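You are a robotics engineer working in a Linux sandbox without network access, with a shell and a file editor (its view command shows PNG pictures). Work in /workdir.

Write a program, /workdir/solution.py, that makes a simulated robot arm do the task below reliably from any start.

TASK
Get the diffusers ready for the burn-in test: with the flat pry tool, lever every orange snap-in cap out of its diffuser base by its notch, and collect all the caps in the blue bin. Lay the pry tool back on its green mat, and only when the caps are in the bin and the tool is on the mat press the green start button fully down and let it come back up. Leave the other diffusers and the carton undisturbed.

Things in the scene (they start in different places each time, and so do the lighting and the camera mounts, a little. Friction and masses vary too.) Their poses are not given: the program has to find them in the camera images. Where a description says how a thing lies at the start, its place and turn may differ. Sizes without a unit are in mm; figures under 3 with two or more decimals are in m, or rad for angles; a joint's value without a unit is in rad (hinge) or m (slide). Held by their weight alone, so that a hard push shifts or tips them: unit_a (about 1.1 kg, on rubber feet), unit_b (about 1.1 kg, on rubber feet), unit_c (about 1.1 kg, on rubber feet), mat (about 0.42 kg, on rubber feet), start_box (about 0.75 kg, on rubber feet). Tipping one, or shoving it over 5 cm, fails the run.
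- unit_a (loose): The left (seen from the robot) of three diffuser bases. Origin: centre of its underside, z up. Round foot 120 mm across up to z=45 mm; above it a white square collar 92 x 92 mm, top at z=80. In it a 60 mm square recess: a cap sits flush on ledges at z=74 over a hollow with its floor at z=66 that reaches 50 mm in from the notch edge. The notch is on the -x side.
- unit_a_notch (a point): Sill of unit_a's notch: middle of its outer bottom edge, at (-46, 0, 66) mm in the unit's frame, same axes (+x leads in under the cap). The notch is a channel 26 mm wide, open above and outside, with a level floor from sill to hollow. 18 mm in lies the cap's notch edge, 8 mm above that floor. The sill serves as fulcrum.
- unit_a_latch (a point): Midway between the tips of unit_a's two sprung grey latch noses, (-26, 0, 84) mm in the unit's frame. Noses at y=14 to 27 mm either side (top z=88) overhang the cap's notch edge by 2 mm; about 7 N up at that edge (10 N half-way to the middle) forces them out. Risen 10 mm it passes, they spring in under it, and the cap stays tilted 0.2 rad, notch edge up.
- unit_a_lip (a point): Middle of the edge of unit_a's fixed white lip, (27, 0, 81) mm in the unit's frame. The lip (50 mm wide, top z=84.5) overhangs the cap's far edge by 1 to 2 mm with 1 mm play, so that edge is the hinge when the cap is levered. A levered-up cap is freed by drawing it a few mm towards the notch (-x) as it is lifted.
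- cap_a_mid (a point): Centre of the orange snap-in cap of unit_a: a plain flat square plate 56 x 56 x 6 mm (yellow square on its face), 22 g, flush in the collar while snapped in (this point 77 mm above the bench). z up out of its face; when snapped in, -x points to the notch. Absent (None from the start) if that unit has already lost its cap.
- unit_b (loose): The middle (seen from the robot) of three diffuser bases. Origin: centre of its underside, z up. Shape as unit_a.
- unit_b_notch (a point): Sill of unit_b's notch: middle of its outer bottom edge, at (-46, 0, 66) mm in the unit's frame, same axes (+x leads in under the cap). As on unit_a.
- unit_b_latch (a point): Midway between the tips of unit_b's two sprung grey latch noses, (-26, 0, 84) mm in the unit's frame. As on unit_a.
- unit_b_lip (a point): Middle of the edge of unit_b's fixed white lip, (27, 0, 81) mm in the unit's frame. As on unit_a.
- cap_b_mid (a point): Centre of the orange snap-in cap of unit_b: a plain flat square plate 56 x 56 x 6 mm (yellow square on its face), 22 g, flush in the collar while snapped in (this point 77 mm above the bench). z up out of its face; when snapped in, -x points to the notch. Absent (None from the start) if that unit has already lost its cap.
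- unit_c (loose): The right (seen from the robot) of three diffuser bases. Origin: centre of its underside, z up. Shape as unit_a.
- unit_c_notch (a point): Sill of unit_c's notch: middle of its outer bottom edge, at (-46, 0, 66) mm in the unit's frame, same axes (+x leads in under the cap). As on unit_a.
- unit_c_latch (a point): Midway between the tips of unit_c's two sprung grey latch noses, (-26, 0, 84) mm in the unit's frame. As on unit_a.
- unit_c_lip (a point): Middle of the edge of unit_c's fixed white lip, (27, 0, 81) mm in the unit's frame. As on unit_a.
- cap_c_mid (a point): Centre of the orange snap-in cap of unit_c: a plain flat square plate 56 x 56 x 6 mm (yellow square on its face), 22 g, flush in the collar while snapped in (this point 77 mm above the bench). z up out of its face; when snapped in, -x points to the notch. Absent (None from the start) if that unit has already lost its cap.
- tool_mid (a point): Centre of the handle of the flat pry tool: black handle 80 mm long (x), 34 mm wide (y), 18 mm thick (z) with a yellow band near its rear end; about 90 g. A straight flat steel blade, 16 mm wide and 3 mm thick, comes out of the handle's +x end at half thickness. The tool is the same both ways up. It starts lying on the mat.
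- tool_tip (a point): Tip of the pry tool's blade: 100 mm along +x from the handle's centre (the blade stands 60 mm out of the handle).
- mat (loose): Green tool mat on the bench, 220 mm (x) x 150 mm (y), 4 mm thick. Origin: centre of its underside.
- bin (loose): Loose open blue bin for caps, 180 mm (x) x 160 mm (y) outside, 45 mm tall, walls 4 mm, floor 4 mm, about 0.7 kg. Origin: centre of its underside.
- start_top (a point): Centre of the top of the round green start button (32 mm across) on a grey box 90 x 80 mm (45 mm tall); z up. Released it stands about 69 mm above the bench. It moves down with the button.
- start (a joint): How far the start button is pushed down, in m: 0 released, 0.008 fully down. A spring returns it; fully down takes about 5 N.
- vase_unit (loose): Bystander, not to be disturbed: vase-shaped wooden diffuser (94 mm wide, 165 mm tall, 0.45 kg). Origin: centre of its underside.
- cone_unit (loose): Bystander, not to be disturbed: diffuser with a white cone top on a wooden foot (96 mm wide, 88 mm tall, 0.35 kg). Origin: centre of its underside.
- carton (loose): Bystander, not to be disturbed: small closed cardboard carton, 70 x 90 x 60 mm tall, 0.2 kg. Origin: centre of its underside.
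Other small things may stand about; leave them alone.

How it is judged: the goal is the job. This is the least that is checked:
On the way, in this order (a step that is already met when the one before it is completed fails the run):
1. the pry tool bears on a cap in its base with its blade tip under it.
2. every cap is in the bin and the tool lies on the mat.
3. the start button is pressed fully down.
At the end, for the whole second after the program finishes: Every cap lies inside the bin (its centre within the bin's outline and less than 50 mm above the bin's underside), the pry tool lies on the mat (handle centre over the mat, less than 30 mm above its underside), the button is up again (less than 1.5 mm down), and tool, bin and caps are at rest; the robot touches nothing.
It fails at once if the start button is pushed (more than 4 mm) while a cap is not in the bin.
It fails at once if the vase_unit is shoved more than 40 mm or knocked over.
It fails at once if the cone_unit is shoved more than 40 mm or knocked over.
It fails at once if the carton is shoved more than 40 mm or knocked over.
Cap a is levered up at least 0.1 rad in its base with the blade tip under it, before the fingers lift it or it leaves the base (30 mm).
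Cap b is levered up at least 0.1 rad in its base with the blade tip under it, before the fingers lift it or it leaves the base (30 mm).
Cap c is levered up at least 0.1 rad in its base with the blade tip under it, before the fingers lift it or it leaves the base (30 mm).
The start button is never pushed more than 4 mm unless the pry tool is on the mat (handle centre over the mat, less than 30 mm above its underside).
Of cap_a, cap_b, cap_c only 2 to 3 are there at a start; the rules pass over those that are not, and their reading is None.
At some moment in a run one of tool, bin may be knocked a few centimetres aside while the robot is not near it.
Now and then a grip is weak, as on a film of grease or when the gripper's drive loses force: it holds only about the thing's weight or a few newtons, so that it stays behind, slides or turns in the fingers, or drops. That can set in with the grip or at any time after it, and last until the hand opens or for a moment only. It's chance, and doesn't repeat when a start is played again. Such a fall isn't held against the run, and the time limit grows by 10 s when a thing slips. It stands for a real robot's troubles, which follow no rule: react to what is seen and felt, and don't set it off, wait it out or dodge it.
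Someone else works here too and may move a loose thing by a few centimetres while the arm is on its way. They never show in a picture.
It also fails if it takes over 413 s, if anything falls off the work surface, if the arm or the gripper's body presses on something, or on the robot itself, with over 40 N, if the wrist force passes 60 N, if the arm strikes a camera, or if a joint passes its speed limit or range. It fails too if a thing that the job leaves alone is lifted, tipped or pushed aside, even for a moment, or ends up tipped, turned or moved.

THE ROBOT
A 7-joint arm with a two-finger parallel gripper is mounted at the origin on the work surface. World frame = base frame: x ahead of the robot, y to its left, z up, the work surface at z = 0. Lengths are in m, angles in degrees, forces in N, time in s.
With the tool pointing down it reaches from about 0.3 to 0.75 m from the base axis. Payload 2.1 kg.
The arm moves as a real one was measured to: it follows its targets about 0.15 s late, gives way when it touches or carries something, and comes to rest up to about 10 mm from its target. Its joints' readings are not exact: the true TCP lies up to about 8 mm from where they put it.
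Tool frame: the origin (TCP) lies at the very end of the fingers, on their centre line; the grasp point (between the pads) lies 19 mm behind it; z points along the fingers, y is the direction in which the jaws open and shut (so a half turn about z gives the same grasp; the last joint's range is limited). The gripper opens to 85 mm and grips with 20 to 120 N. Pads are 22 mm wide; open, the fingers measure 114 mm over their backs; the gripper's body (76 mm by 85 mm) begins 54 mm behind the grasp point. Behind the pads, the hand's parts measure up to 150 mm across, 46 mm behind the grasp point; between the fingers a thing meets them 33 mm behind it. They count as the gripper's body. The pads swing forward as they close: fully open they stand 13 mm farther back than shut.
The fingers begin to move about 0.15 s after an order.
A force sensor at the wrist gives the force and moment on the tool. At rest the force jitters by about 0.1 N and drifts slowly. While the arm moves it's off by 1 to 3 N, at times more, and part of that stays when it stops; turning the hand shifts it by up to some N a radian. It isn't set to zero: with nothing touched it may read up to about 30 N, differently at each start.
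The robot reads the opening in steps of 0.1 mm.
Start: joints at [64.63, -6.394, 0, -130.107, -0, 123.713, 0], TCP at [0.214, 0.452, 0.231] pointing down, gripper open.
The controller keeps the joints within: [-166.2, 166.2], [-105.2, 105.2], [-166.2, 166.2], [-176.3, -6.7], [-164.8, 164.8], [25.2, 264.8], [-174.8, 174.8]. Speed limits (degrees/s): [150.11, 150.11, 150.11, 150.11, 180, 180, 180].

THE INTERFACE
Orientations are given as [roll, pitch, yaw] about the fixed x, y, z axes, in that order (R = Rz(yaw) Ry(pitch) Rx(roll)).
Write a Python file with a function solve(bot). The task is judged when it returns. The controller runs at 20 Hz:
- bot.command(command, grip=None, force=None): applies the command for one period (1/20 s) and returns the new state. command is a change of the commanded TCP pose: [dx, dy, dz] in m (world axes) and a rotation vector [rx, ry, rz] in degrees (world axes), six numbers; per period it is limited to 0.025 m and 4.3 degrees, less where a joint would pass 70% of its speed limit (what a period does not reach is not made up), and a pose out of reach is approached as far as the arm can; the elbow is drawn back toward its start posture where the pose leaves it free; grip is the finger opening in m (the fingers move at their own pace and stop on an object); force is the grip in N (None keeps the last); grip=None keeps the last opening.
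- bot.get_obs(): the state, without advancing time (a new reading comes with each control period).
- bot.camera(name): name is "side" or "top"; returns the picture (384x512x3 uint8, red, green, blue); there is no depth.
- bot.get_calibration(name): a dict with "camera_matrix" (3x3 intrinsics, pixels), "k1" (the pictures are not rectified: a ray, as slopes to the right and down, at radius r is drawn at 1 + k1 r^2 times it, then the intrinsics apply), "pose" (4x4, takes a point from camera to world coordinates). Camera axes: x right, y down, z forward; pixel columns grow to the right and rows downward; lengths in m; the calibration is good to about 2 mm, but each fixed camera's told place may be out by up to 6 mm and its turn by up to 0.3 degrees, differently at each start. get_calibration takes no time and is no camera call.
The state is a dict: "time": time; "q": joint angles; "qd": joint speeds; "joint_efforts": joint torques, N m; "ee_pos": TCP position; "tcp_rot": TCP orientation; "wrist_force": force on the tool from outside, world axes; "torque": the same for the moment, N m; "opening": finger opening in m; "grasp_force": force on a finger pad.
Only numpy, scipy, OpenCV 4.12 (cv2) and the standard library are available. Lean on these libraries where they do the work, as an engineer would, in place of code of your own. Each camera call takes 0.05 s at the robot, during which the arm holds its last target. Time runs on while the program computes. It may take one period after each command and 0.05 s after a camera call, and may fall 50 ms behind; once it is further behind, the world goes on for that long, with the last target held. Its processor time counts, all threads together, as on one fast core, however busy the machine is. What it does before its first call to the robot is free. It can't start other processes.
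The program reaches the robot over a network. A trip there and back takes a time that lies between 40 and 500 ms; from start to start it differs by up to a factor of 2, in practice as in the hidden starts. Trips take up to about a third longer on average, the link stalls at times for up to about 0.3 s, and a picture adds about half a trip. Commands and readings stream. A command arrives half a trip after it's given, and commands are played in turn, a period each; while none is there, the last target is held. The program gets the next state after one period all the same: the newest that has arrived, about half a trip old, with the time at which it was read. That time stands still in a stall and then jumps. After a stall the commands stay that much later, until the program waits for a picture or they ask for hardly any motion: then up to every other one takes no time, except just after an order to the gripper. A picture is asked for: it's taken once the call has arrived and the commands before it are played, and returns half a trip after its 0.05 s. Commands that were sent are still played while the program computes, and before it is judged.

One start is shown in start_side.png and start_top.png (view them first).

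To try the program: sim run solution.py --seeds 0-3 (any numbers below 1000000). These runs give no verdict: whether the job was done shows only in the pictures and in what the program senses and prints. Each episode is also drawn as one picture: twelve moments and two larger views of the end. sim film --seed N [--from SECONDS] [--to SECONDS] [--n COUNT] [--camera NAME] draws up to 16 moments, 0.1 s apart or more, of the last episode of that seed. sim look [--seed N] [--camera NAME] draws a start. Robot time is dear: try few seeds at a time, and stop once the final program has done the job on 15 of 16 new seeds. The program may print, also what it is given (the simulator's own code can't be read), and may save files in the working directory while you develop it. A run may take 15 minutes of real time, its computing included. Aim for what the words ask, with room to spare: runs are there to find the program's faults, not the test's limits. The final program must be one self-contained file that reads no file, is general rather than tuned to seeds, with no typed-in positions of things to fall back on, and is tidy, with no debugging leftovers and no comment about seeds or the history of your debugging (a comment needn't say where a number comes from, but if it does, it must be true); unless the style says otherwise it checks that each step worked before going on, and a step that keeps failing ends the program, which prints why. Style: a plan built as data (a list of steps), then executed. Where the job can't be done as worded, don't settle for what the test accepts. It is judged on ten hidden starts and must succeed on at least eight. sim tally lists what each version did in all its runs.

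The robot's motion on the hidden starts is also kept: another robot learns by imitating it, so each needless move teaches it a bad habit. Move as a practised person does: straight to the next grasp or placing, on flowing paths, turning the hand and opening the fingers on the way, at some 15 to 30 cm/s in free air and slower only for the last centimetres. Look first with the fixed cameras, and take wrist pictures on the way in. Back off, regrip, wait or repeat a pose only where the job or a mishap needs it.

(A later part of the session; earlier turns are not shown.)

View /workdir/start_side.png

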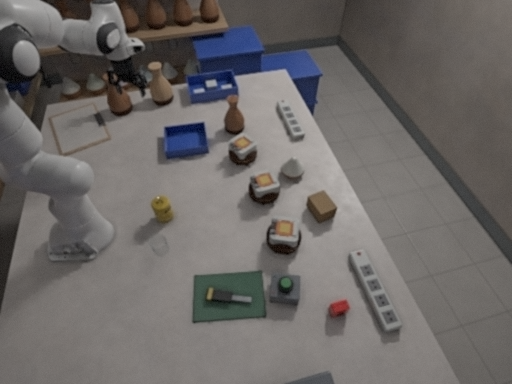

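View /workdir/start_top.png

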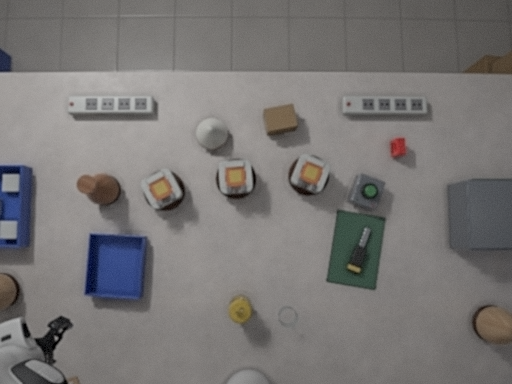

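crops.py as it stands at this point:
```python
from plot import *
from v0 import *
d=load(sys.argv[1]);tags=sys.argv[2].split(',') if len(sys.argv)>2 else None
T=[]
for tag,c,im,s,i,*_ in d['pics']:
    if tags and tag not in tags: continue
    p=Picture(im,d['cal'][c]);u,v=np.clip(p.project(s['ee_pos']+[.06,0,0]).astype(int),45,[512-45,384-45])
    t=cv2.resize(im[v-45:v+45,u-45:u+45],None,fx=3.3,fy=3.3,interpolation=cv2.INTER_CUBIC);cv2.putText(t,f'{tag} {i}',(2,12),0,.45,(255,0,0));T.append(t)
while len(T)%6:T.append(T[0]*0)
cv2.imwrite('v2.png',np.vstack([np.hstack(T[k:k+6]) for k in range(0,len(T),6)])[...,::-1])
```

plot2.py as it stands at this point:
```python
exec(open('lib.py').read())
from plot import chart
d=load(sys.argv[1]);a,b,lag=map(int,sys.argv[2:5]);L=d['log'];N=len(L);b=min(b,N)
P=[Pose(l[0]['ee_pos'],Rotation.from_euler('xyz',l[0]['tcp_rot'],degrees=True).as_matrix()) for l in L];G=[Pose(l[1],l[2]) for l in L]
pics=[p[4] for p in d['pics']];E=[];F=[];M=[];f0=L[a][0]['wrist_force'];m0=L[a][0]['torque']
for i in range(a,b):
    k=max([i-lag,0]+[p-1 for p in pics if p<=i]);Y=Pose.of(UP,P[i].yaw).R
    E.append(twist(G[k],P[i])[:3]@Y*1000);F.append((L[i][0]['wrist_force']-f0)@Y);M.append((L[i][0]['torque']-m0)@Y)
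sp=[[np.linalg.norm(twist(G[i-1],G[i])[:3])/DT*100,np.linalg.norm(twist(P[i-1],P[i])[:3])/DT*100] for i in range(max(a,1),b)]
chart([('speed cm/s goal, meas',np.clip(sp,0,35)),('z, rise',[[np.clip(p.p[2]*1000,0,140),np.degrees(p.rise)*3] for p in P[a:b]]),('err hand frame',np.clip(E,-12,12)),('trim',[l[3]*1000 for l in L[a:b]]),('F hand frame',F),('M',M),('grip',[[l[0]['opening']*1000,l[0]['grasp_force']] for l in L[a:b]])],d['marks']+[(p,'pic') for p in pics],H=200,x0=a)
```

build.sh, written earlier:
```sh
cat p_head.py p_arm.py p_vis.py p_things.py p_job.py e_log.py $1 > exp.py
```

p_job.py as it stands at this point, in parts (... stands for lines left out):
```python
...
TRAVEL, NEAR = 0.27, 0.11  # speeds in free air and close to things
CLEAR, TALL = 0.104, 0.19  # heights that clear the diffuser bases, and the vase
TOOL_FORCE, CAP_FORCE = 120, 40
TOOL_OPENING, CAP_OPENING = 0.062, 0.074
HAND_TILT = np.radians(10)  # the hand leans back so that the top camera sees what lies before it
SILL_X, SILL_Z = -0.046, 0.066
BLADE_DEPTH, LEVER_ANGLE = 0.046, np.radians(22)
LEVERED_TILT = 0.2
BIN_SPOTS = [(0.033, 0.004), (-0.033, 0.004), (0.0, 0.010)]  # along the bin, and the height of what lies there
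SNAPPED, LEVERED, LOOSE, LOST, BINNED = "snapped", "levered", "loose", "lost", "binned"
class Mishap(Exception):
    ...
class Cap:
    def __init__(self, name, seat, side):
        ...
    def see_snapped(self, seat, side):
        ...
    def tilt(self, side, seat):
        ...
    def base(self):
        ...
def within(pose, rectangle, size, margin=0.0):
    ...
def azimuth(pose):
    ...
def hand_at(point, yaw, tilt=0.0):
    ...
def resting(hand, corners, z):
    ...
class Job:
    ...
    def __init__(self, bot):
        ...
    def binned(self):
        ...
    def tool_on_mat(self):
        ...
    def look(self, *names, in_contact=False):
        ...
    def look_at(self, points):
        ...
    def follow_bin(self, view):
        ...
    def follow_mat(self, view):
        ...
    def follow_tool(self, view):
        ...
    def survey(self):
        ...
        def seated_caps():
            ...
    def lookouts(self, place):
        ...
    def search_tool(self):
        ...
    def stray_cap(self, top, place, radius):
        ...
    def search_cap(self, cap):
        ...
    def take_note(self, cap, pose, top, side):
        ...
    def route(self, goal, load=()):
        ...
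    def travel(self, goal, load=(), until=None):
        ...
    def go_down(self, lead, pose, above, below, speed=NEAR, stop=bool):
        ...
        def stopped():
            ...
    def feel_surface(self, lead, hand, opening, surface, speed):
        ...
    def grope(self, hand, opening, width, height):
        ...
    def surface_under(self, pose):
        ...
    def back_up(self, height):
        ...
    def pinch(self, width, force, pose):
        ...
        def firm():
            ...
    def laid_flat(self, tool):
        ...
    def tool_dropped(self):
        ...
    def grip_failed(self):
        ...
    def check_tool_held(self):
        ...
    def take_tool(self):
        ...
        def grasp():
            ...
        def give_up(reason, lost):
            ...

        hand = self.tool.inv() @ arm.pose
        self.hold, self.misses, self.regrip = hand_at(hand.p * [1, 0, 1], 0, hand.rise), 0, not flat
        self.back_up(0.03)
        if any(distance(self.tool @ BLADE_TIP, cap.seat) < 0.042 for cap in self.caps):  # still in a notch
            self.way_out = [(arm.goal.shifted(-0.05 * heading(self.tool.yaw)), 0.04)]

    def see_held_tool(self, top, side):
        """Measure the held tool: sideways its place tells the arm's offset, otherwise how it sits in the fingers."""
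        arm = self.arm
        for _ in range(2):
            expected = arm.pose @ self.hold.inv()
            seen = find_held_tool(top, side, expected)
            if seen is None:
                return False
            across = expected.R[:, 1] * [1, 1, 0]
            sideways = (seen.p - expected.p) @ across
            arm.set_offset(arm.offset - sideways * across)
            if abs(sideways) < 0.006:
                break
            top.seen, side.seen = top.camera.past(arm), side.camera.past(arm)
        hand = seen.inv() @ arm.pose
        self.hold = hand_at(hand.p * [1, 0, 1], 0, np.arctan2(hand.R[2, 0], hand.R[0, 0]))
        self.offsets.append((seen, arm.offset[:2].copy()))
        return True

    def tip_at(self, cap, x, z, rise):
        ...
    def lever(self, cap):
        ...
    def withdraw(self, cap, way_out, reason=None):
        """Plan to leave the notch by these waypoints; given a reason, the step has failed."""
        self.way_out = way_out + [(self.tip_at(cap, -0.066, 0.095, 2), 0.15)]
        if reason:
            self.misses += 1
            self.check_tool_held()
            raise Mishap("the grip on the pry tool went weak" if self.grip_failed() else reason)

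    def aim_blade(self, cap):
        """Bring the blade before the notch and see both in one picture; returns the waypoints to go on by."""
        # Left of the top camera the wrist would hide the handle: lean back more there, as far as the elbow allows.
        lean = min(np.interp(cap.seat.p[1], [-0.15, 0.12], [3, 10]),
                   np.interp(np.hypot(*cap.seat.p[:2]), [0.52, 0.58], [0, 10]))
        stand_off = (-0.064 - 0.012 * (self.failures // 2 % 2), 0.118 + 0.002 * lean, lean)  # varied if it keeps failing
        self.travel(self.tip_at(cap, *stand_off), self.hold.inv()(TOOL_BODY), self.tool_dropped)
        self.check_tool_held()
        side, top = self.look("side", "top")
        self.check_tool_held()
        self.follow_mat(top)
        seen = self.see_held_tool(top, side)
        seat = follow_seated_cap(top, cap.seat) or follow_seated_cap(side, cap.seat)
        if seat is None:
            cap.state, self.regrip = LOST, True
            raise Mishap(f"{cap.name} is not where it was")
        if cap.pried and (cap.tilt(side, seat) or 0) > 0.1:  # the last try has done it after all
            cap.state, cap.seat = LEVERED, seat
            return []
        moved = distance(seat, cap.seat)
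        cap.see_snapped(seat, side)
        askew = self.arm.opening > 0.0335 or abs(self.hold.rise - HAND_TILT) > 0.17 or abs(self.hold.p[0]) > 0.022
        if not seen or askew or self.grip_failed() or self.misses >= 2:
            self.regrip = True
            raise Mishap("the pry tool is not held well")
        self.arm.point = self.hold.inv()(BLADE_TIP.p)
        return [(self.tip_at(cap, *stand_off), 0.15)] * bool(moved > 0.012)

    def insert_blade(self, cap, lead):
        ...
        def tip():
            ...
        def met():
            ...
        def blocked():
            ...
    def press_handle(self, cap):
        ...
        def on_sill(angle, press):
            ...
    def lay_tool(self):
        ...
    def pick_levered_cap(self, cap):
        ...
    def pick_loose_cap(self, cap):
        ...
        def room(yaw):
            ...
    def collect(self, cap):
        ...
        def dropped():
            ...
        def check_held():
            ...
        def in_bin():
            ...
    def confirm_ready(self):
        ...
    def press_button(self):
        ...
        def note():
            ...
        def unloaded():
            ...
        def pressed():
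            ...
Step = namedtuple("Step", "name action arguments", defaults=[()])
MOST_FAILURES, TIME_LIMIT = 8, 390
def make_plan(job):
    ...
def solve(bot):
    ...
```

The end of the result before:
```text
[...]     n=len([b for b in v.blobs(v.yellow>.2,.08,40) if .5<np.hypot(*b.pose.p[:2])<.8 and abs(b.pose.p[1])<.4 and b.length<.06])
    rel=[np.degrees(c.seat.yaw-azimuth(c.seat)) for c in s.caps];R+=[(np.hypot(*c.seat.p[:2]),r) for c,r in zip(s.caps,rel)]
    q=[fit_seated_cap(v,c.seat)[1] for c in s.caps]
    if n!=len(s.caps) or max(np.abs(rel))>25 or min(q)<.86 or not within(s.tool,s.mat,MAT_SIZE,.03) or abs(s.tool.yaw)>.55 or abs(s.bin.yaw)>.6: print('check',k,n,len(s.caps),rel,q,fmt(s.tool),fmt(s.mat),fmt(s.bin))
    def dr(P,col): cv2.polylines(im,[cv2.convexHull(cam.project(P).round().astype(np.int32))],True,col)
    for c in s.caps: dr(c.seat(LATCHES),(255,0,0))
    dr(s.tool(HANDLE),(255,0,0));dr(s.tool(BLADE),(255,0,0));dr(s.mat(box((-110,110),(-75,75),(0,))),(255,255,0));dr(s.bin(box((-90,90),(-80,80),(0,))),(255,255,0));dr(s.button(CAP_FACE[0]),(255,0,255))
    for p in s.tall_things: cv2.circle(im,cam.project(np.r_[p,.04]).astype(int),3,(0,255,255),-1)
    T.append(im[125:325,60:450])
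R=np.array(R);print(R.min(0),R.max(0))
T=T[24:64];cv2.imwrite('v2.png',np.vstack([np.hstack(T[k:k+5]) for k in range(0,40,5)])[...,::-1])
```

```bash
cd /workdir && cat > t30.py <<'E'
exec(open('t12.py').read().split('for k in')[0])
out=[]
def gap(P,rect,size):
    q=abs(rect.inv()(P)[:,:2])-np.divide(size,2);return np.linalg.norm(np.maximum(q,0),axis=1).min()
for k in range(2,106):
    s=Job(Bot(k))
    try: s.survey()
    except Mishap as e: print(k,e);continue
    sw=[c.base(grid(range(-140,-55,10),(-32,0,32),0)) for c in s.caps]
    b=min(gap(P,s.bin,BIN_SIZE) for P in sw);bt=min(np.linalg.norm(P[:,:2]-s.button.p[:2],axis=1).min() for P in sw)-.06
    vase=[t for t in s.tall_things if .4<t[0]<.72 and abs(t[1])>.25]
    vs=[min(np.linalg.norm(v-p.p[:2]) for p in ps) for ps in ([c.seat for c in s.caps],[s.mat],[s.bin],[s.button]) for v in vase[:1]] or [1]*4
    out.append([k,b,bt,*vs,len(vase)])
out=np.array(out)
for j,n in enumerate('bin button vase-unit vase-mat vase-bin vase-button'.split()):
    o=np.argsort(out[:,j+1])[:8];print(n,[(int(out[i,0]),round(out[i,j+1]*1000)) for i in o],'median',np.median(out[:,j+1]).round(3))
print(np.bincount(out[:,-1].astype(int)))
E
python3 t30.py
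```

```text
bin [(105, 0), (58, 9), (2, 13), (5, 15), (25, 16), (31, 17), (101, 18), (82, 20)] median 0.099
button [(29, 40), (18, 52), (31, 56), (49, 59), (77, 60), (92, 64), (4, 65), (76, 65)] median 0.127
vase-unit [(73, 135), (54, 137), (47, 138), (49, 140), (5, 140), (71, 141), (80, 147), (57, 149)] median 0.199
vase-mat [(41, 148), (97, 154), (40, 155), (28, 156), (34, 158), (99, 159), (23, 161), (63, 161)] median 0.227
vase-bin [(27, 139), (21, 143), (12, 150), (16, 150), (78, 154), (39, 163), (81, 164), (75, 166)] median 0.738
vase-button [(9, 147), (86, 160), (31, 183), (18, 691), (80, 694), (73, 696), (7, 703), (64, 705)] median 0.774
[ 0 99  5]
```

```bash
cd /workdir && sh build.sh; sim run exp.py --seeds 105,73,27,41 2>&1 | grep -v "side 0"
```

```text
seed 105: ran (101.17 s, 3.37 s of it while the program computed)
  peaks (forces smoothed over 0.04 s; joint_speed as a share of its limit): {'wrist_N': 42.54, 'joint_speed': 0.47}; upsets: ['bin was moved 29 mm at 18.6 s']
  printed:
    -- 0.0 survey 0
    lag 8 ['(550.2 219.6 80.0 | 23.9 0.0)', '(608.8 -289.1 80.0 | -20.2 0.0)'] tool (334.7 344.0 14.0 | -8.8 0.0) btn (580.0 -426.8 69.0 | 0.0 0.0) mat (350.6 335.0 4.0 | -4.5 0.0) bin (378.6 -338.6 45.0 | -0.8 0.0) [[0.81, -0.07], [0.58, 0.4], [0.25, 0.03]]
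    -- 0.7 take_tool 2
      hold (2.4 0.0 -8.0 | 0.0 10.1) off [0.     0.     3.7579]
    -- 6.4 lever 101
    held top 0.90 (-2.9 -2.6 0.5 | 0.0 0.0)
      hold (5.3 0.0 -8.5 | 0.0 10.1) off [-1.0085  2.3447  3.7579]
      tip [-37.623   -0.3581  66.3761]
      tilt 0.5741315673826755 flat -0.01252386129972573
    -- 15.5 lever 252
    held top 0.72 (-1.4 0.9 0.1 | -0.0 0.0)
      hold (6.7 0.0 -8.2 | 0.0 10.1) off [-1.3346  1.4568  3.7579]
      tip [-36.1595   0.8295  66.7518]
      tilt 0.0453254531805411 flat 0.0763120484385885
      tilt 0.05260676828048956 flat 0.0763120484385885
    27.0 s: could not lever cap 2: the cap did not come up
    -- 27.0 lever 445
    held top 0.82 (-3.7 5.4 0.1 | -0.0 -0.0)
      hold (8.9 0.0 5.8 | 0.0 19.0) off [-1.6916  0.5134  3.7579]
      tilt -0.0282741008095247 flat 0.0763120484385885
      tip [-36.7598  -0.1169  64.6114]
      tilt 0.108395643517434 flat 0.048037947629063805
      tilt 0.10496444964235935 flat 0.048037947629063805
    36.9 s: could not lever cap 2: the cap did not come up
    -- 36.9 lever 609
    held top 0.69 (6.6 -0.8 -0.2 | 0.0 -0.0)
      hold (2.4 0.0 4.7 | 0.0 19.0) off [-1.4115  1.2643  3.7579]
      tilt 0.029794250259051448 flat 0.048037947629063805
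    39.7 s: could not lever cap 2: the pry tool is not held well
    -- 39.7 lay_tool 650
    -- 44.5 take_tool 741
      hold (-0.6 0.0 -7.6 | 0.0 8.2) off [-1.0085  2.3447  1.1532]
    -- 50.3 lever 846
    held top 0.84 (20.5 -29.5 -0.8 | 0.0 -0.0)
    held top 0.81 (22.8 -6.8 -0.9 | 0.0 -0.0)
      hold (-23.4 0.0 -6.6 | 0.0 8.2) off [11.1074 35.4931  1.1532]
      tilt 0.004999465707240386 flat 0.07783219788811525
    54.5 s: could not lever cap 2: the pry tool is not held well
    -- 54.5 lay_tool 914
    -- 60.2 take_tool 1015
      hold (2.6 0.0 -7.9 | 0.0 10.1) off [-1.0085  2.3447  3.9993]
    -- 65.2 lever 1107
    held top 0.72 (-1.1 -1.2 0.0 | 0.0 0.0)
      hold (3.7 0.0 -7.9 | 0.0 10.1) off [-1.2735  1.5974  3.9993]
      tilt -0.012345884384882433 flat 0.08283166359535564
      tip [-35.9659   1.5215  66.1253]
      tilt 0.06885828909667228 flat 0.0704857792104732
      tilt 0.037326224669192526 flat 0.0704857792104732
    76.4 s: could not lever cap 2: the cap did not come up
    -- 76.4 lever 1299
    held top 0.70 (-0.5 3.1 0.0 | 0.0 -0.0)
      hold (3.5 0.0 3.7 | 0.0 18.8) off [-1.4497  1.1495  3.9993]
      tilt 0.013395977707294948 flat 0.0704857792104732
      tip [-36.7112   0.2133  53.7276]
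    82.4 s: could not lever cap 2: the blade missed the notch
    -- 82.4 lever 1400
    held top 0.67 (9.5 -0.9 -0.3 | 0.0 -0.0)
      hold (-6.0 0.0 4.0 | 0.0 18.8) off [-1.0277  2.2699  3.9993]
      tilt 0.003106961175998943 flat 0.08388175691776815
    84.4 s: could not lever cap 2: the pry tool is not held well
    -- 84.4 lay_tool 1425
    -- 89.6 take_tool 1523
      hold (-1.5 0.0 -7.3 | 0.0 8.1) off [-1.0085  2.3447  1.3772]
    -- 95.0 lever 1623
    held top 0.86 (23.4 -28.5 -0.9 | -0.0 0.0)
    held top 0.78 (25.1 -7.6 -1.0 | -0.0 0.0)
      hold (-26.6 0.0 -6.2 | 0.0 8.1) off [10.7346 35.4968  1.3772]
      tilt -0.0076922899614038365 flat 0.0869887180937671
    99.3 s: could not lever cap 2: the pry tool is not held well
    Giving up: failed 8 times to lever cap 2.
    logs/r_94599.pkl
seed 73: ran (63.14 s, 0.86 s of it while the program computed)
  peaks (forces smoothed over 0.04 s; joint_speed as a share of its limit): {'wrist_N': 15.52, 'joint_speed': 0.48}; upsets: ['bin knocked at 14.4 s']
  printed:
    -- 0.0 survey 0
    lag 10 ['(626.0 81.2 80.0 | -7.7 0.0)', '(593.9 -194.5 80.0 | -27.2 0.0)'] tool (441.2 -377.2 14.0 | 0.4 0.0) btn (580.2 410.3 69.0 | 0.0 0.0) mat (444.8 -372.0 4.0 | 5.4 0.0) bin (359.8 398.0 45.0 | 14.3 0.0) [[0.68, -0.29], [0.25, 0.03]]
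    -- 0.9 take_tool 2
      hold (1.1 0.0 -7.4 | 0.0 10.0) off [0.     0.     4.3611]
    -- 9.1 lever 146
    held top 0.90 (-1.5 -3.3 0.1 | 0.0 0.0)
      hold (2.6 0.0 -7.5 | 0.0 10.0) off [1.4739 2.9783 4.3611]
      tip [-38.159    1.5413  65.9592]
      tilt 0.3095901729884319 flat 0.016143790555908383
    -- 18.5 lever 303
    held top 0.94 (0.0 -0.5 -0.0 | -0.0 0.0)
      hold (2.6 0.0 -7.5 | 0.0 10.0) off [1.5311 3.4366 4.3611]
      tip [-37.6427   1.7919  66.1407]
      tilt 0.3235462250033233 flat 0.06490248824018142
    -- 28.4 lay_tool 471
    -- 33.5 collect 573
    -- 44.0 collect 757
    -- 53.9 press_button 933
    button 0.06278747475103727 0.008404814779411865 0.006826836062113872 13.020229311505117
    Done after 61.5 s.
    logs/r_15406.pkl
seed 27: ran (64.69 s, 0.92 s of it while the program computed)
  peaks (forces smoothed over 0.04 s; joint_speed as a share of its limit): {'wrist_N': 19.93, 'joint_speed': 0.53}; upsets: ['bin was moved 32 mm at 19.5 s']
  printed:
    -- 0.0 survey 0
    lag 10 ['(621.5 186.6 80.0 | 22.7 0.0)', '(633.5 -169.8 80.0 | -3.8 0.0)'] tool (417.9 419.3 14.0 | -1.2 0.0) btn (590.5 399.4 69.0 | 0.0 0.0) mat (418.5 393.8 4.0 | -16.2 0.0) bin (371.0 -344.1 45.0 | -11.0 0.0) [[0.78, 0.11], [0.51, -0.35], [0.25, 0.02]]
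    -- 0.9 take_tool 2
      hold (0.5 0.0 -7.6 | 0.0 10.2) off [0.     0.     4.7778]
    -- 6.8 lever 103
    held top 0.94 (-3.3 -1.7 0.6 | -0.0 0.0)
      hold (3.8 0.0 -8.1 | 0.0 10.2) off [-0.636   1.5679  4.7778]
      tip [-37.4232   0.6118  65.5469]
      tilt 0.32612103005988435 flat 0.04517624753328951
    -- 16.6 lever 265
    held top 0.91 (0.1 1.6 -0.0 | 0.0 -0.0)
      hold (3.6 0.0 -8.6 | 0.0 10.2) off [-0.7456 -0.0276  4.7778]
      tip [-36.7964  -0.2864  66.0045]
      tilt 0.31668279388561316 flat -0.019197896209294872
    -- 27.0 lay_tool 439
    -- 32.4 collect 546
    -- 42.9 collect 732
    -- 53.8 press_button 929
    button 0.06220994991076938 0.008665891457960345 0.005920147438482709 18.323555968092652
    Done after 63.1 s.
    logs/r_17748.pkl
seed 41: ran (59.28 s, 0.82 s of it while the program computed)
  peaks (forces smoothed over 0.04 s; joint_speed as a share of its limit): {'wrist_N': 12.8, 'joint_speed': 0.48}; upsets: ['bin was moved 15 mm at 1.8 s']
  printed:
    -- 0.0 survey 0
    lag 9 ['(619.9 -50.5 80.0 | 6.8 0.0)', '(606.9 -209.6 80.0 | -11.9 0.0)'] tool (434.2 -377.6 14.0 | 11.0 0.0) btn (597.4 381.4 69.0 | 0.0 0.0) mat (440.8 -379.9 4.0 | 1.9 0.0) bin (423.2 389.1 45.0 | 2.4 0.0) [[0.79, 0.06], [0.73, -0.45], [0.51, -0.51], [0.25, 0.03]]
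    -- 0.7 take_tool 2
      hold (1.9 0.0 -7.7 | 0.0 10.0) off [0.     0.     4.3541]
    -- 8.4 lever 141
    held top 0.93 (-1.4 0.1 0.1 | -0.0 -0.0)
      hold (3.3 0.0 -7.7 | 0.0 10.0) off [-0.0239 -0.1222  4.3541]
      tip [-38.7464  -0.2571  66.5388]
      tilt 0.3417159308061838 flat 0.01135914276184566
    -- 17.1 lever 289
    held top 0.93 (-0.0 1.5 -0.0 | 0.0 -0.0)
      hold (3.3 0.0 -7.2 | 0.0 10.0) off [ 0.1354 -1.582   4.3541]
      tip [-38.5948  -0.6278  65.8383]
      tilt 0.3516480266848375 flat 0.013250514379776828
    -- 26.1 lay_tool 444
    -- 30.7 collect 536
    -- 40.5 collect 717
    -- 50.9 press_button 908
    button 0.06275282700262413 0.008376481090395904 0.0072828724254799665 12.47999720226553
    Done after 57.8 s.
    logs/r_33470.pkl
seed 27 drawn, picture: /workdir/pics/film_23_27.png
seed 41 drawn, picture: /workdir/pics/film_23_41.png
seed 73 drawn, picture: /workdir/pics/film_23_73.png
seed 105 drawn, picture: /workdir/pics/film_23_105.png
4 run
```

View /workdir/pics/film_23_105.png

```bash
cd /workdir && python3 crops.py logs/r_94599.pkl lever,take_tool; python3 plot2.py logs/r_94599.pkl 100 900 8
```

View /workdir/v2.png

View /workdir/v.png

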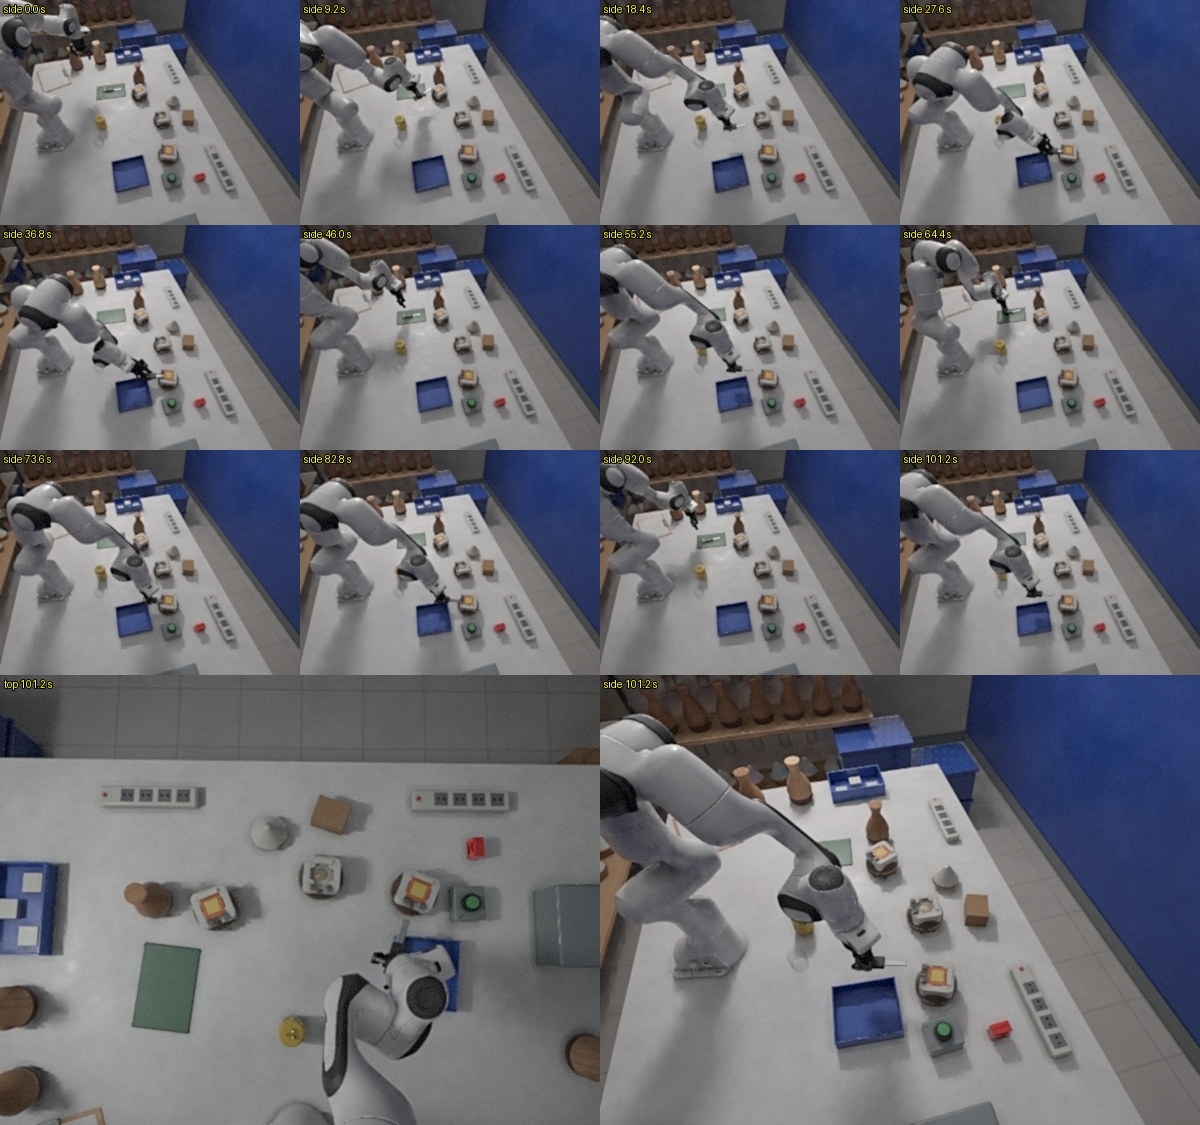

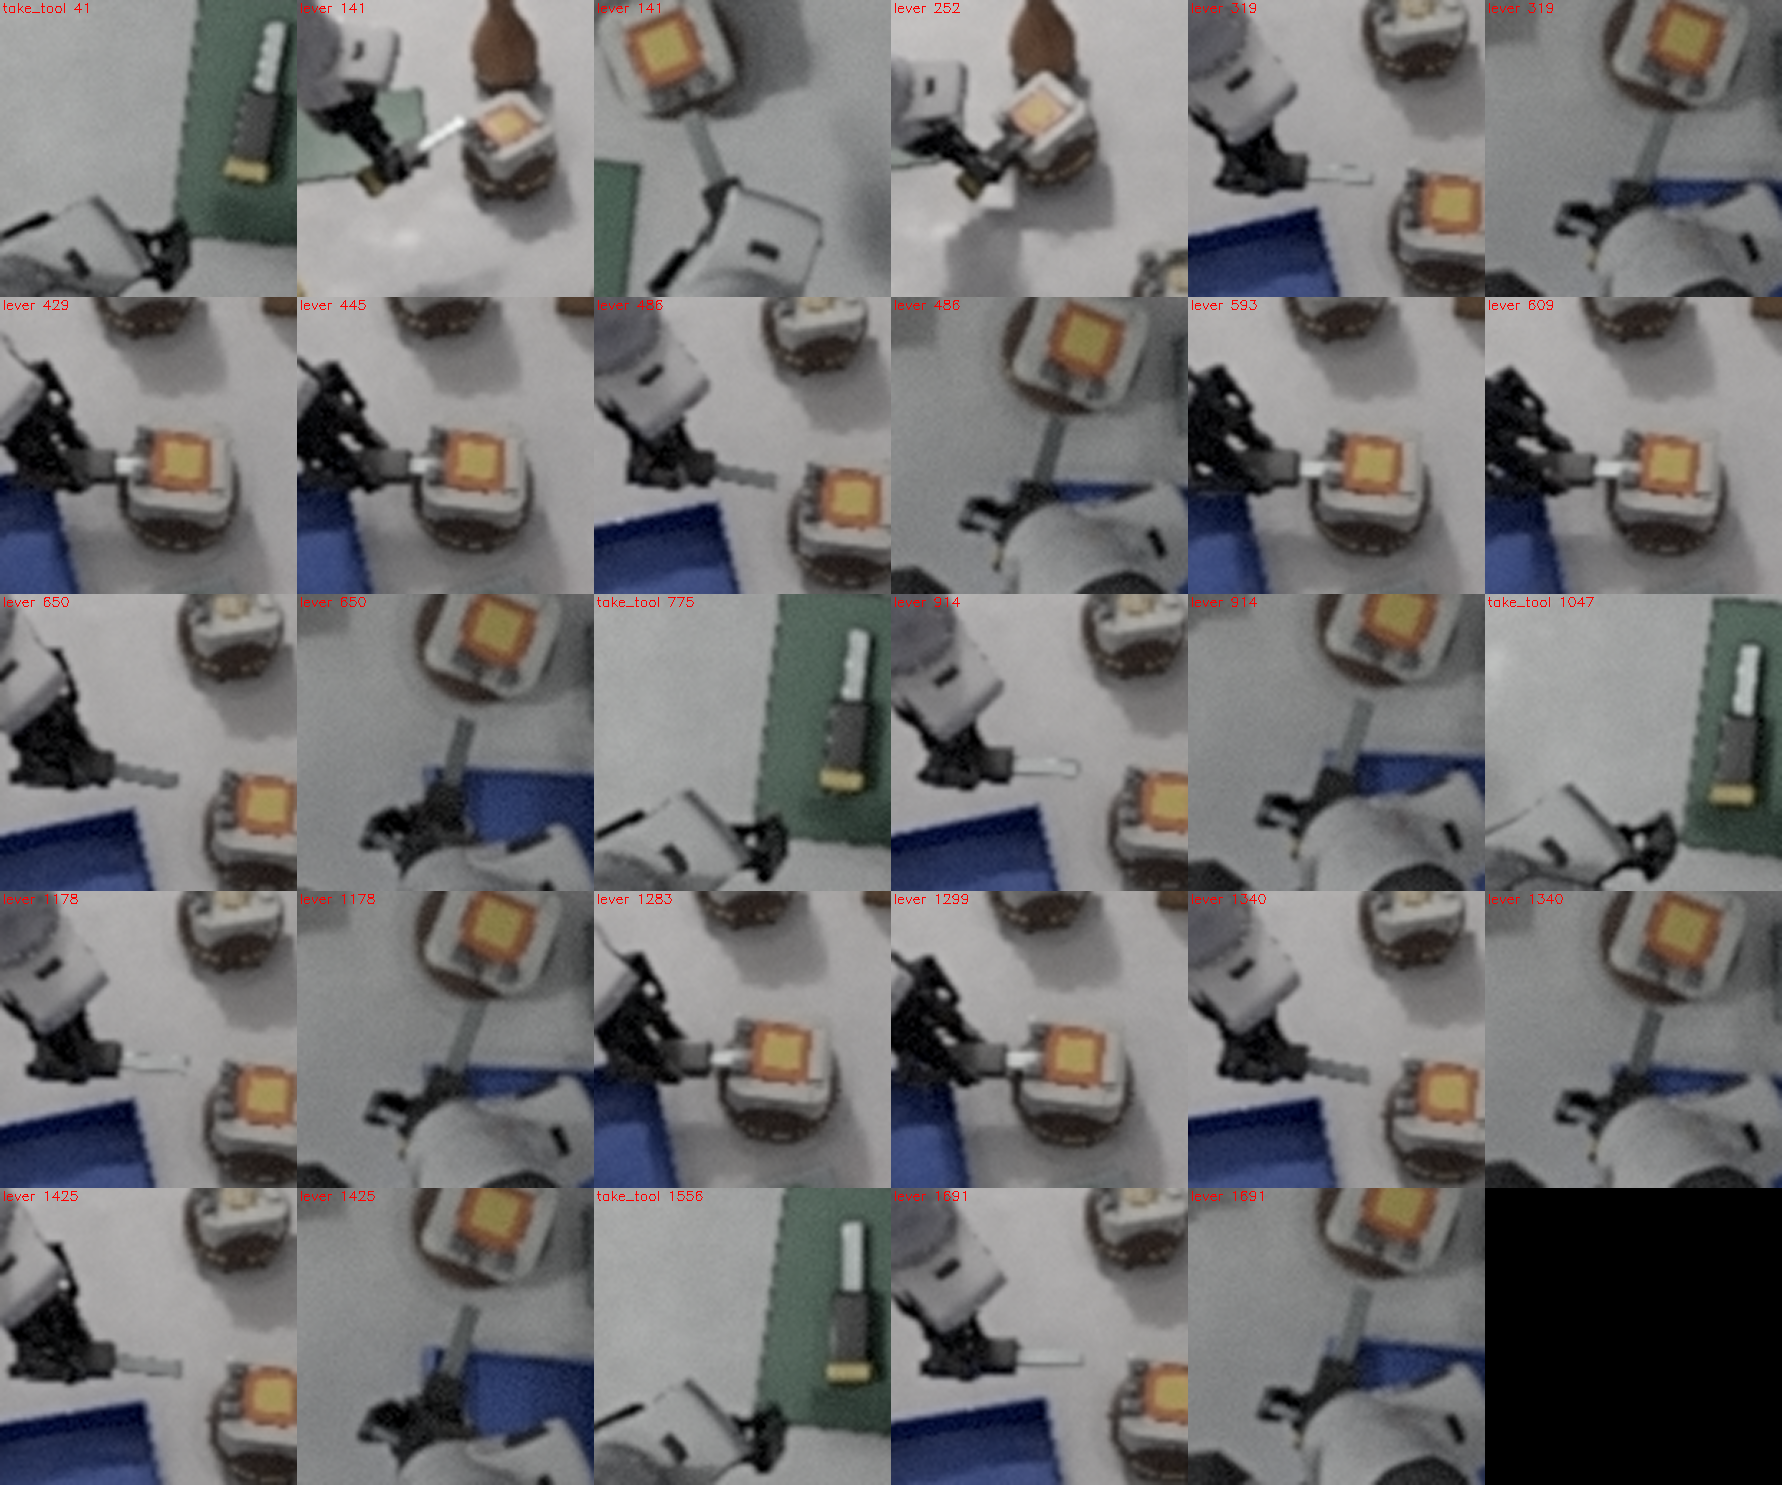

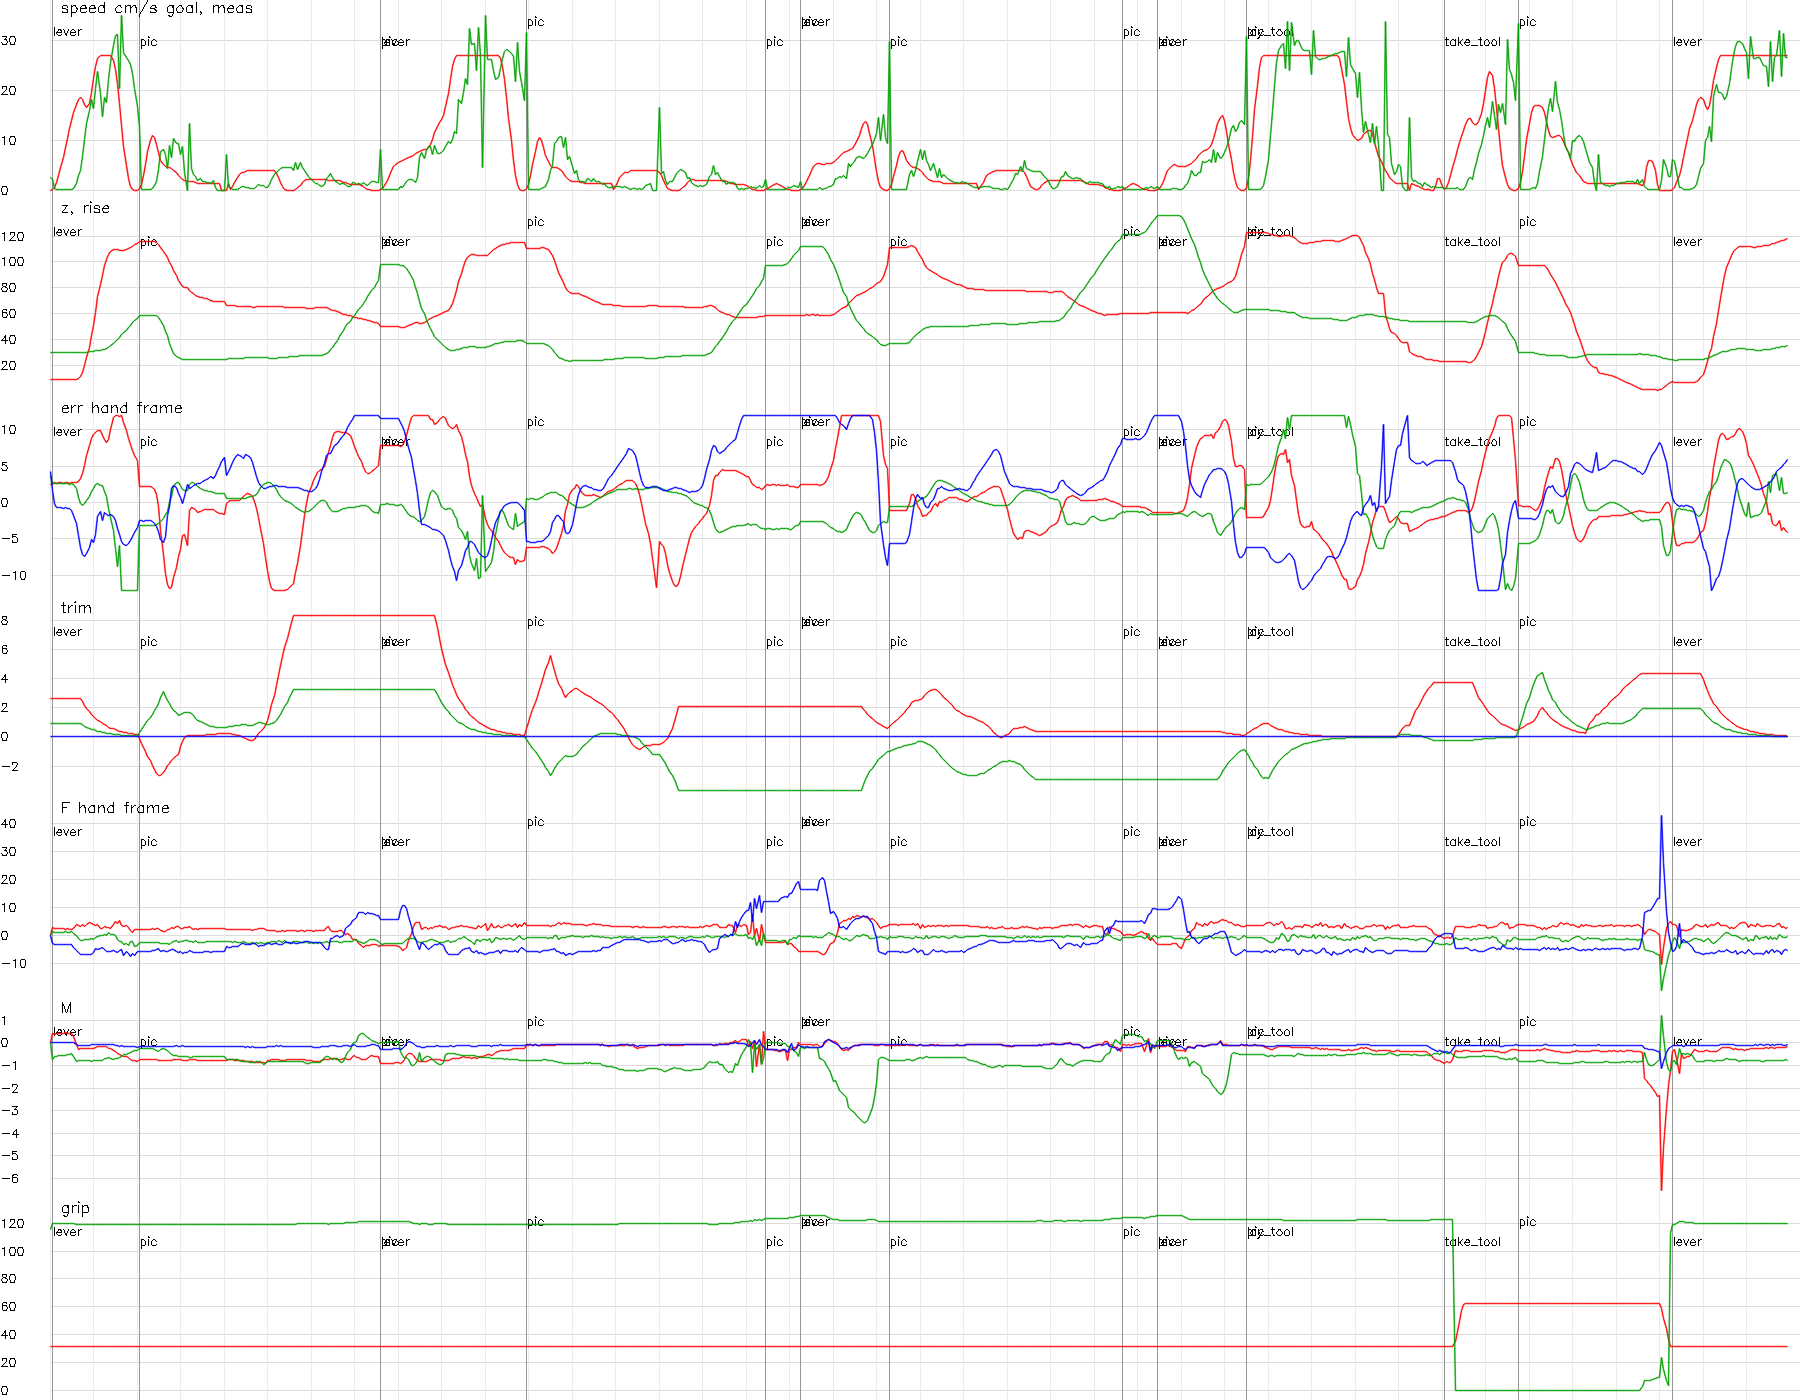

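```bash
cd /workdir && python3 - <<'E'
exec(open('lib.py').read())
d=load('logs/r_94599.pkl');L=d['log'];f0=L[810][0]['wrist_force']
for i in range(816,848):
    s=L[i][0];print(i,'t %.2f'%s['time'],'goal z %.1f'%(L[i][1][2]*1000),'z %.1f'%(s['ee_pos'][2]*1000),(s['wrist_force']-f0).round(1),'open %.1f'%(s['opening']*1000),np.round(s['tcp_rot'],1))
E
grep -n "def aim_blade" -A34 p_job.py; grep -n "def see_held_tool" -A20 p_job.py
```

```text
816 t 48.88 goal z 2.5 z 12.6 [ 0.6 -0.2  0.2] open 62.0 [-179.5   -9.5   -4.6]
817 t 48.92 goal z 1.9 z 12.3 [ 0.4 -0.  -0.2] open 62.0 [-179.4   -9.5   -4.6]
818 t 48.98 goal z 1.3 z 11.9 [ 0.7 -0.2  0.1] open 62.0 [-179.4   -9.5   -4.6]
819 t 49.02 goal z 0.7 z 11.4 [ 0.3 -0.1  0.1] open 62.0 [-179.4   -9.5   -4.6]
820 t 49.08 goal z 0.0 z 10.8 [ 0.7 -0.1  0.2] open 62.0 [-179.4   -9.5   -4.6]
821 t 49.12 goal z -0.6 z 10.1 [ 0.5 -0.4  0.3] open 62.0 [-179.4   -9.5   -4.6]
822 t 49.17 goal z -1.2 z 9.4 [ 0.5 -0.1  0.2] open 62.0 [-179.4   -9.5   -4.6]
823 t 49.23 goal z -1.8 z 8.7 [ 0.6 -0.4 -0.2] open 62.0 [-179.4   -9.5   -4.6]
824 t 49.27 goal z -2.5 z 7.9 [ 0.2 -0.1 -0.5] open 62.0 [-179.4   -9.5   -4.6]
825 t 49.33 goal z -3.1 z 7.1 [ 0.5  0.  -0.2] open 62.0 [-179.5   -9.5   -4.6]
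826 t 49.38 goal z -3.7 z 6.3 [ 0.5 -0.4 -0.2] open 62.0 [-179.5   -9.5   -4.6]
827 t 49.42 goal z -4.3 z 5.5 [ 0.1 -0.2 -0.1] open 62.0 [-179.5   -9.5   -4.6]
828 t 49.48 goal z -5.0 z 4.7 [ 0.4 -0.3 -0. ] open 62.0 [-179.5   -9.6   -4.6]
829 t 49.52 goal z -5.6 z 4.0 [ 0.5 -0.4 -0. ] open 62.0 [-179.5   -9.6   -4.6]
830 t 49.58 goal z -6.2 z 3.1 [ 0.7 -0.7 -0. ] open 62.0 [-179.6   -9.6   -4.6]
831 t 49.62 goal z -6.8 z 2.4 [ 0.5 -0.3  0. ] open 62.0 [-179.6   -9.6   -4.6]
832 t 49.67 goal z -7.3 z 1.4 [-0.4 -0.2  4.4] open 62.0 [-179.6   -9.6   -4.6]
833 t 49.73 goal z -6.5 z 1.1 [-3.1 -3.6 13. ] open 62.0 [-179.6   -9.5   -4.6]
834 t 49.77 goal z -4.3 z 1.0 [-2.1 -3.8 13.2] open 62.0 [-179.5   -9.4   -4.6]
835 t 49.83 goal z -1.3 z 1.0 [-1.4 -4.1 13.6] open 62.0 [-179.4   -9.4   -4.6]
836 t 49.88 goal z 1.7 z 1.0 [-1.2 -4.3 13.8] open 62.0 [-179.3   -9.3   -4.6]
837 t 49.92 goal z 4.6 z 1.0 [-1.5 -4.4 14.8] open 62.0 [-179.2   -9.2   -4.6]
838 t 49.97 goal z 6.5 z 1.0 [-2.1 -5.  16.6] open 62.0 [-179.1   -9.2   -4.6]
839 t 50.01 goal z 7.1 z 1.0 [-2.7 -5.4 18.1] open 62.0 [-179.    -9.1   -4.7]
840 t 50.08 goal z 7.1 z 1.0 [-3.  -5.3 18. ] open 62.0 [-178.9   -8.9   -4.7]
841 t 50.12 goal z 7.1 z 1.3 [-15.  -17.   47.7] open 58.8 [-178.9   -8.8   -4.8]
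842 t 50.17 goal z 7.1 z 2.7 [ -8.4 -13.3  30.9] open 51.6 [-179.    -8.5   -5. ]
843 t 50.23 goal z 7.1 z 4.3 [-1.2 -9.2 13.3] open 44.2 [-179.1   -8.3   -5.1]
844 t 50.27 goal z 7.1 z 5.6 [ 0.9 -5.9  5.8] open 36.4 [-179.2   -8.2   -5. ]
845 t 50.32 goal z 7.1 z 6.6 [ 1.8 -3.8  2.4] open 31.4 [-179.2   -8.2   -4.9]
846 t 50.38 goal z 7.1 z 7.2 [ 0.9 -0.8 -0.9] open 31.3 [-179.2   -8.1   -4.6]
847 t 50.42 goal z 7.4 z 7.1 [ 0.9  0.3 -0.6] open 31.3 [-179.3   -8.    -4.2]
382:    def aim_blade(self, cap):
383-        """Bring the blade before the notch and see both in one picture; returns the waypoints to go on by."""
384-        # Left of the top camera the wrist would hide the handle: lean back more there, as far as the elbow allows.
385-        lean = min(np.interp(cap.seat.p[1], [-0.15, 0.12], [3, 10]),
386-                   np.interp(np.hypot(*cap.seat.p[:2]), [0.52, 0.58], [0, 10]))
387-        stand_off = (-0.064 - 0.012 * (self.failures // 2 % 2), 0.118 + 0.002 * lean, lean)  # varied if it keeps failing
388-        self.travel(self.tip_at(cap, *stand_off), self.hold.inv()(TOOL_BODY), self.tool_dropped)
389-        self.check_tool_held()
390-        side, top = self.look("side", "top")
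391-        self.check_tool_held()
392-        self.follow_mat(top)
393-        seen = self.see_held_tool(top, side)
394-        seat = follow_seated_cap(top, cap.seat) or follow_seated_cap(side, cap.seat)
395-        if seat is None:
396-            cap.state, self.regrip = LOST, True
397-            raise Mishap(f"{cap.name} is not where it was")
398-        if cap.pried and (cap.tilt(side, seat) or 0) > 0.1:  # the last try has done it after all
399-            cap.state, cap.seat = LEVERED, seat
400-            return []
401-        moved = distance(seat, cap.seat)
402-        cap.see_snapped(seat, side)
403-        askew = self.arm.opening > 0.0335 or abs(self.hold.rise - HAND_TILT) > 0.17 or abs(self.hold.p[0]) > 0.022
404-        if not seen or askew or self.grip_failed() or self.misses >= 2:
405-            self.regrip = True
406-            raise Mishap("the pry tool is not held well")
407-        self.arm.point = self.hold.inv()(BLADE_TIP.p)
408-        return [(self.tip_at(cap, *stand_off), 0.15)] * bool(moved > 0.012)
409-
410-    def insert_blade(self, cap, lead):
411-        """Lower the tip onto the floor of the notch and slide it in under the cap."""
412-        arm, inward = self.arm, cap.base.R[:, 0]
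413-
414-        def tip():
415-            return cap.base.inv()(arm.pose(arm.point))
416-
344:    def see_held_tool(self, top, side):
345-        """Measure the held tool: sideways its place tells the arm's offset, otherwise how it sits in the fingers."""
346-        arm = self.arm
347-        for _ in range(2):
348-            expected = arm.pose @ self.hold.inv()
349-            seen = find_held_tool(top, side, expected)
350-            if seen is None:
351-                return False
352-            across = expected.R[:, 1] * [1, 1, 0]
353-            sideways = (seen.p - expected.p) @ across
354-            arm.set_offset(arm.offset - sideways * across)
355-            if abs(sideways) < 0.006:
356-                break
357-            top.seen, side.seen = top.camera.past(arm), side.camera.past(arm)
358-        hand = seen.inv() @ arm.pose
359-        self.hold = hand_at(hand.p * [1, 0, 1], 0, np.arctan2(hand.R[2, 0], hand.R[0, 0]))
360-        self.offsets.append((seen, arm.offset[:2].copy()))
361-        return True
362-
363-    def tip_at(self, cap, x, z, rise):
364-        """The hand's pose that puts the blade's tip at (x, 0, z) in the base's frame, pointing up by rise degrees."""
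```

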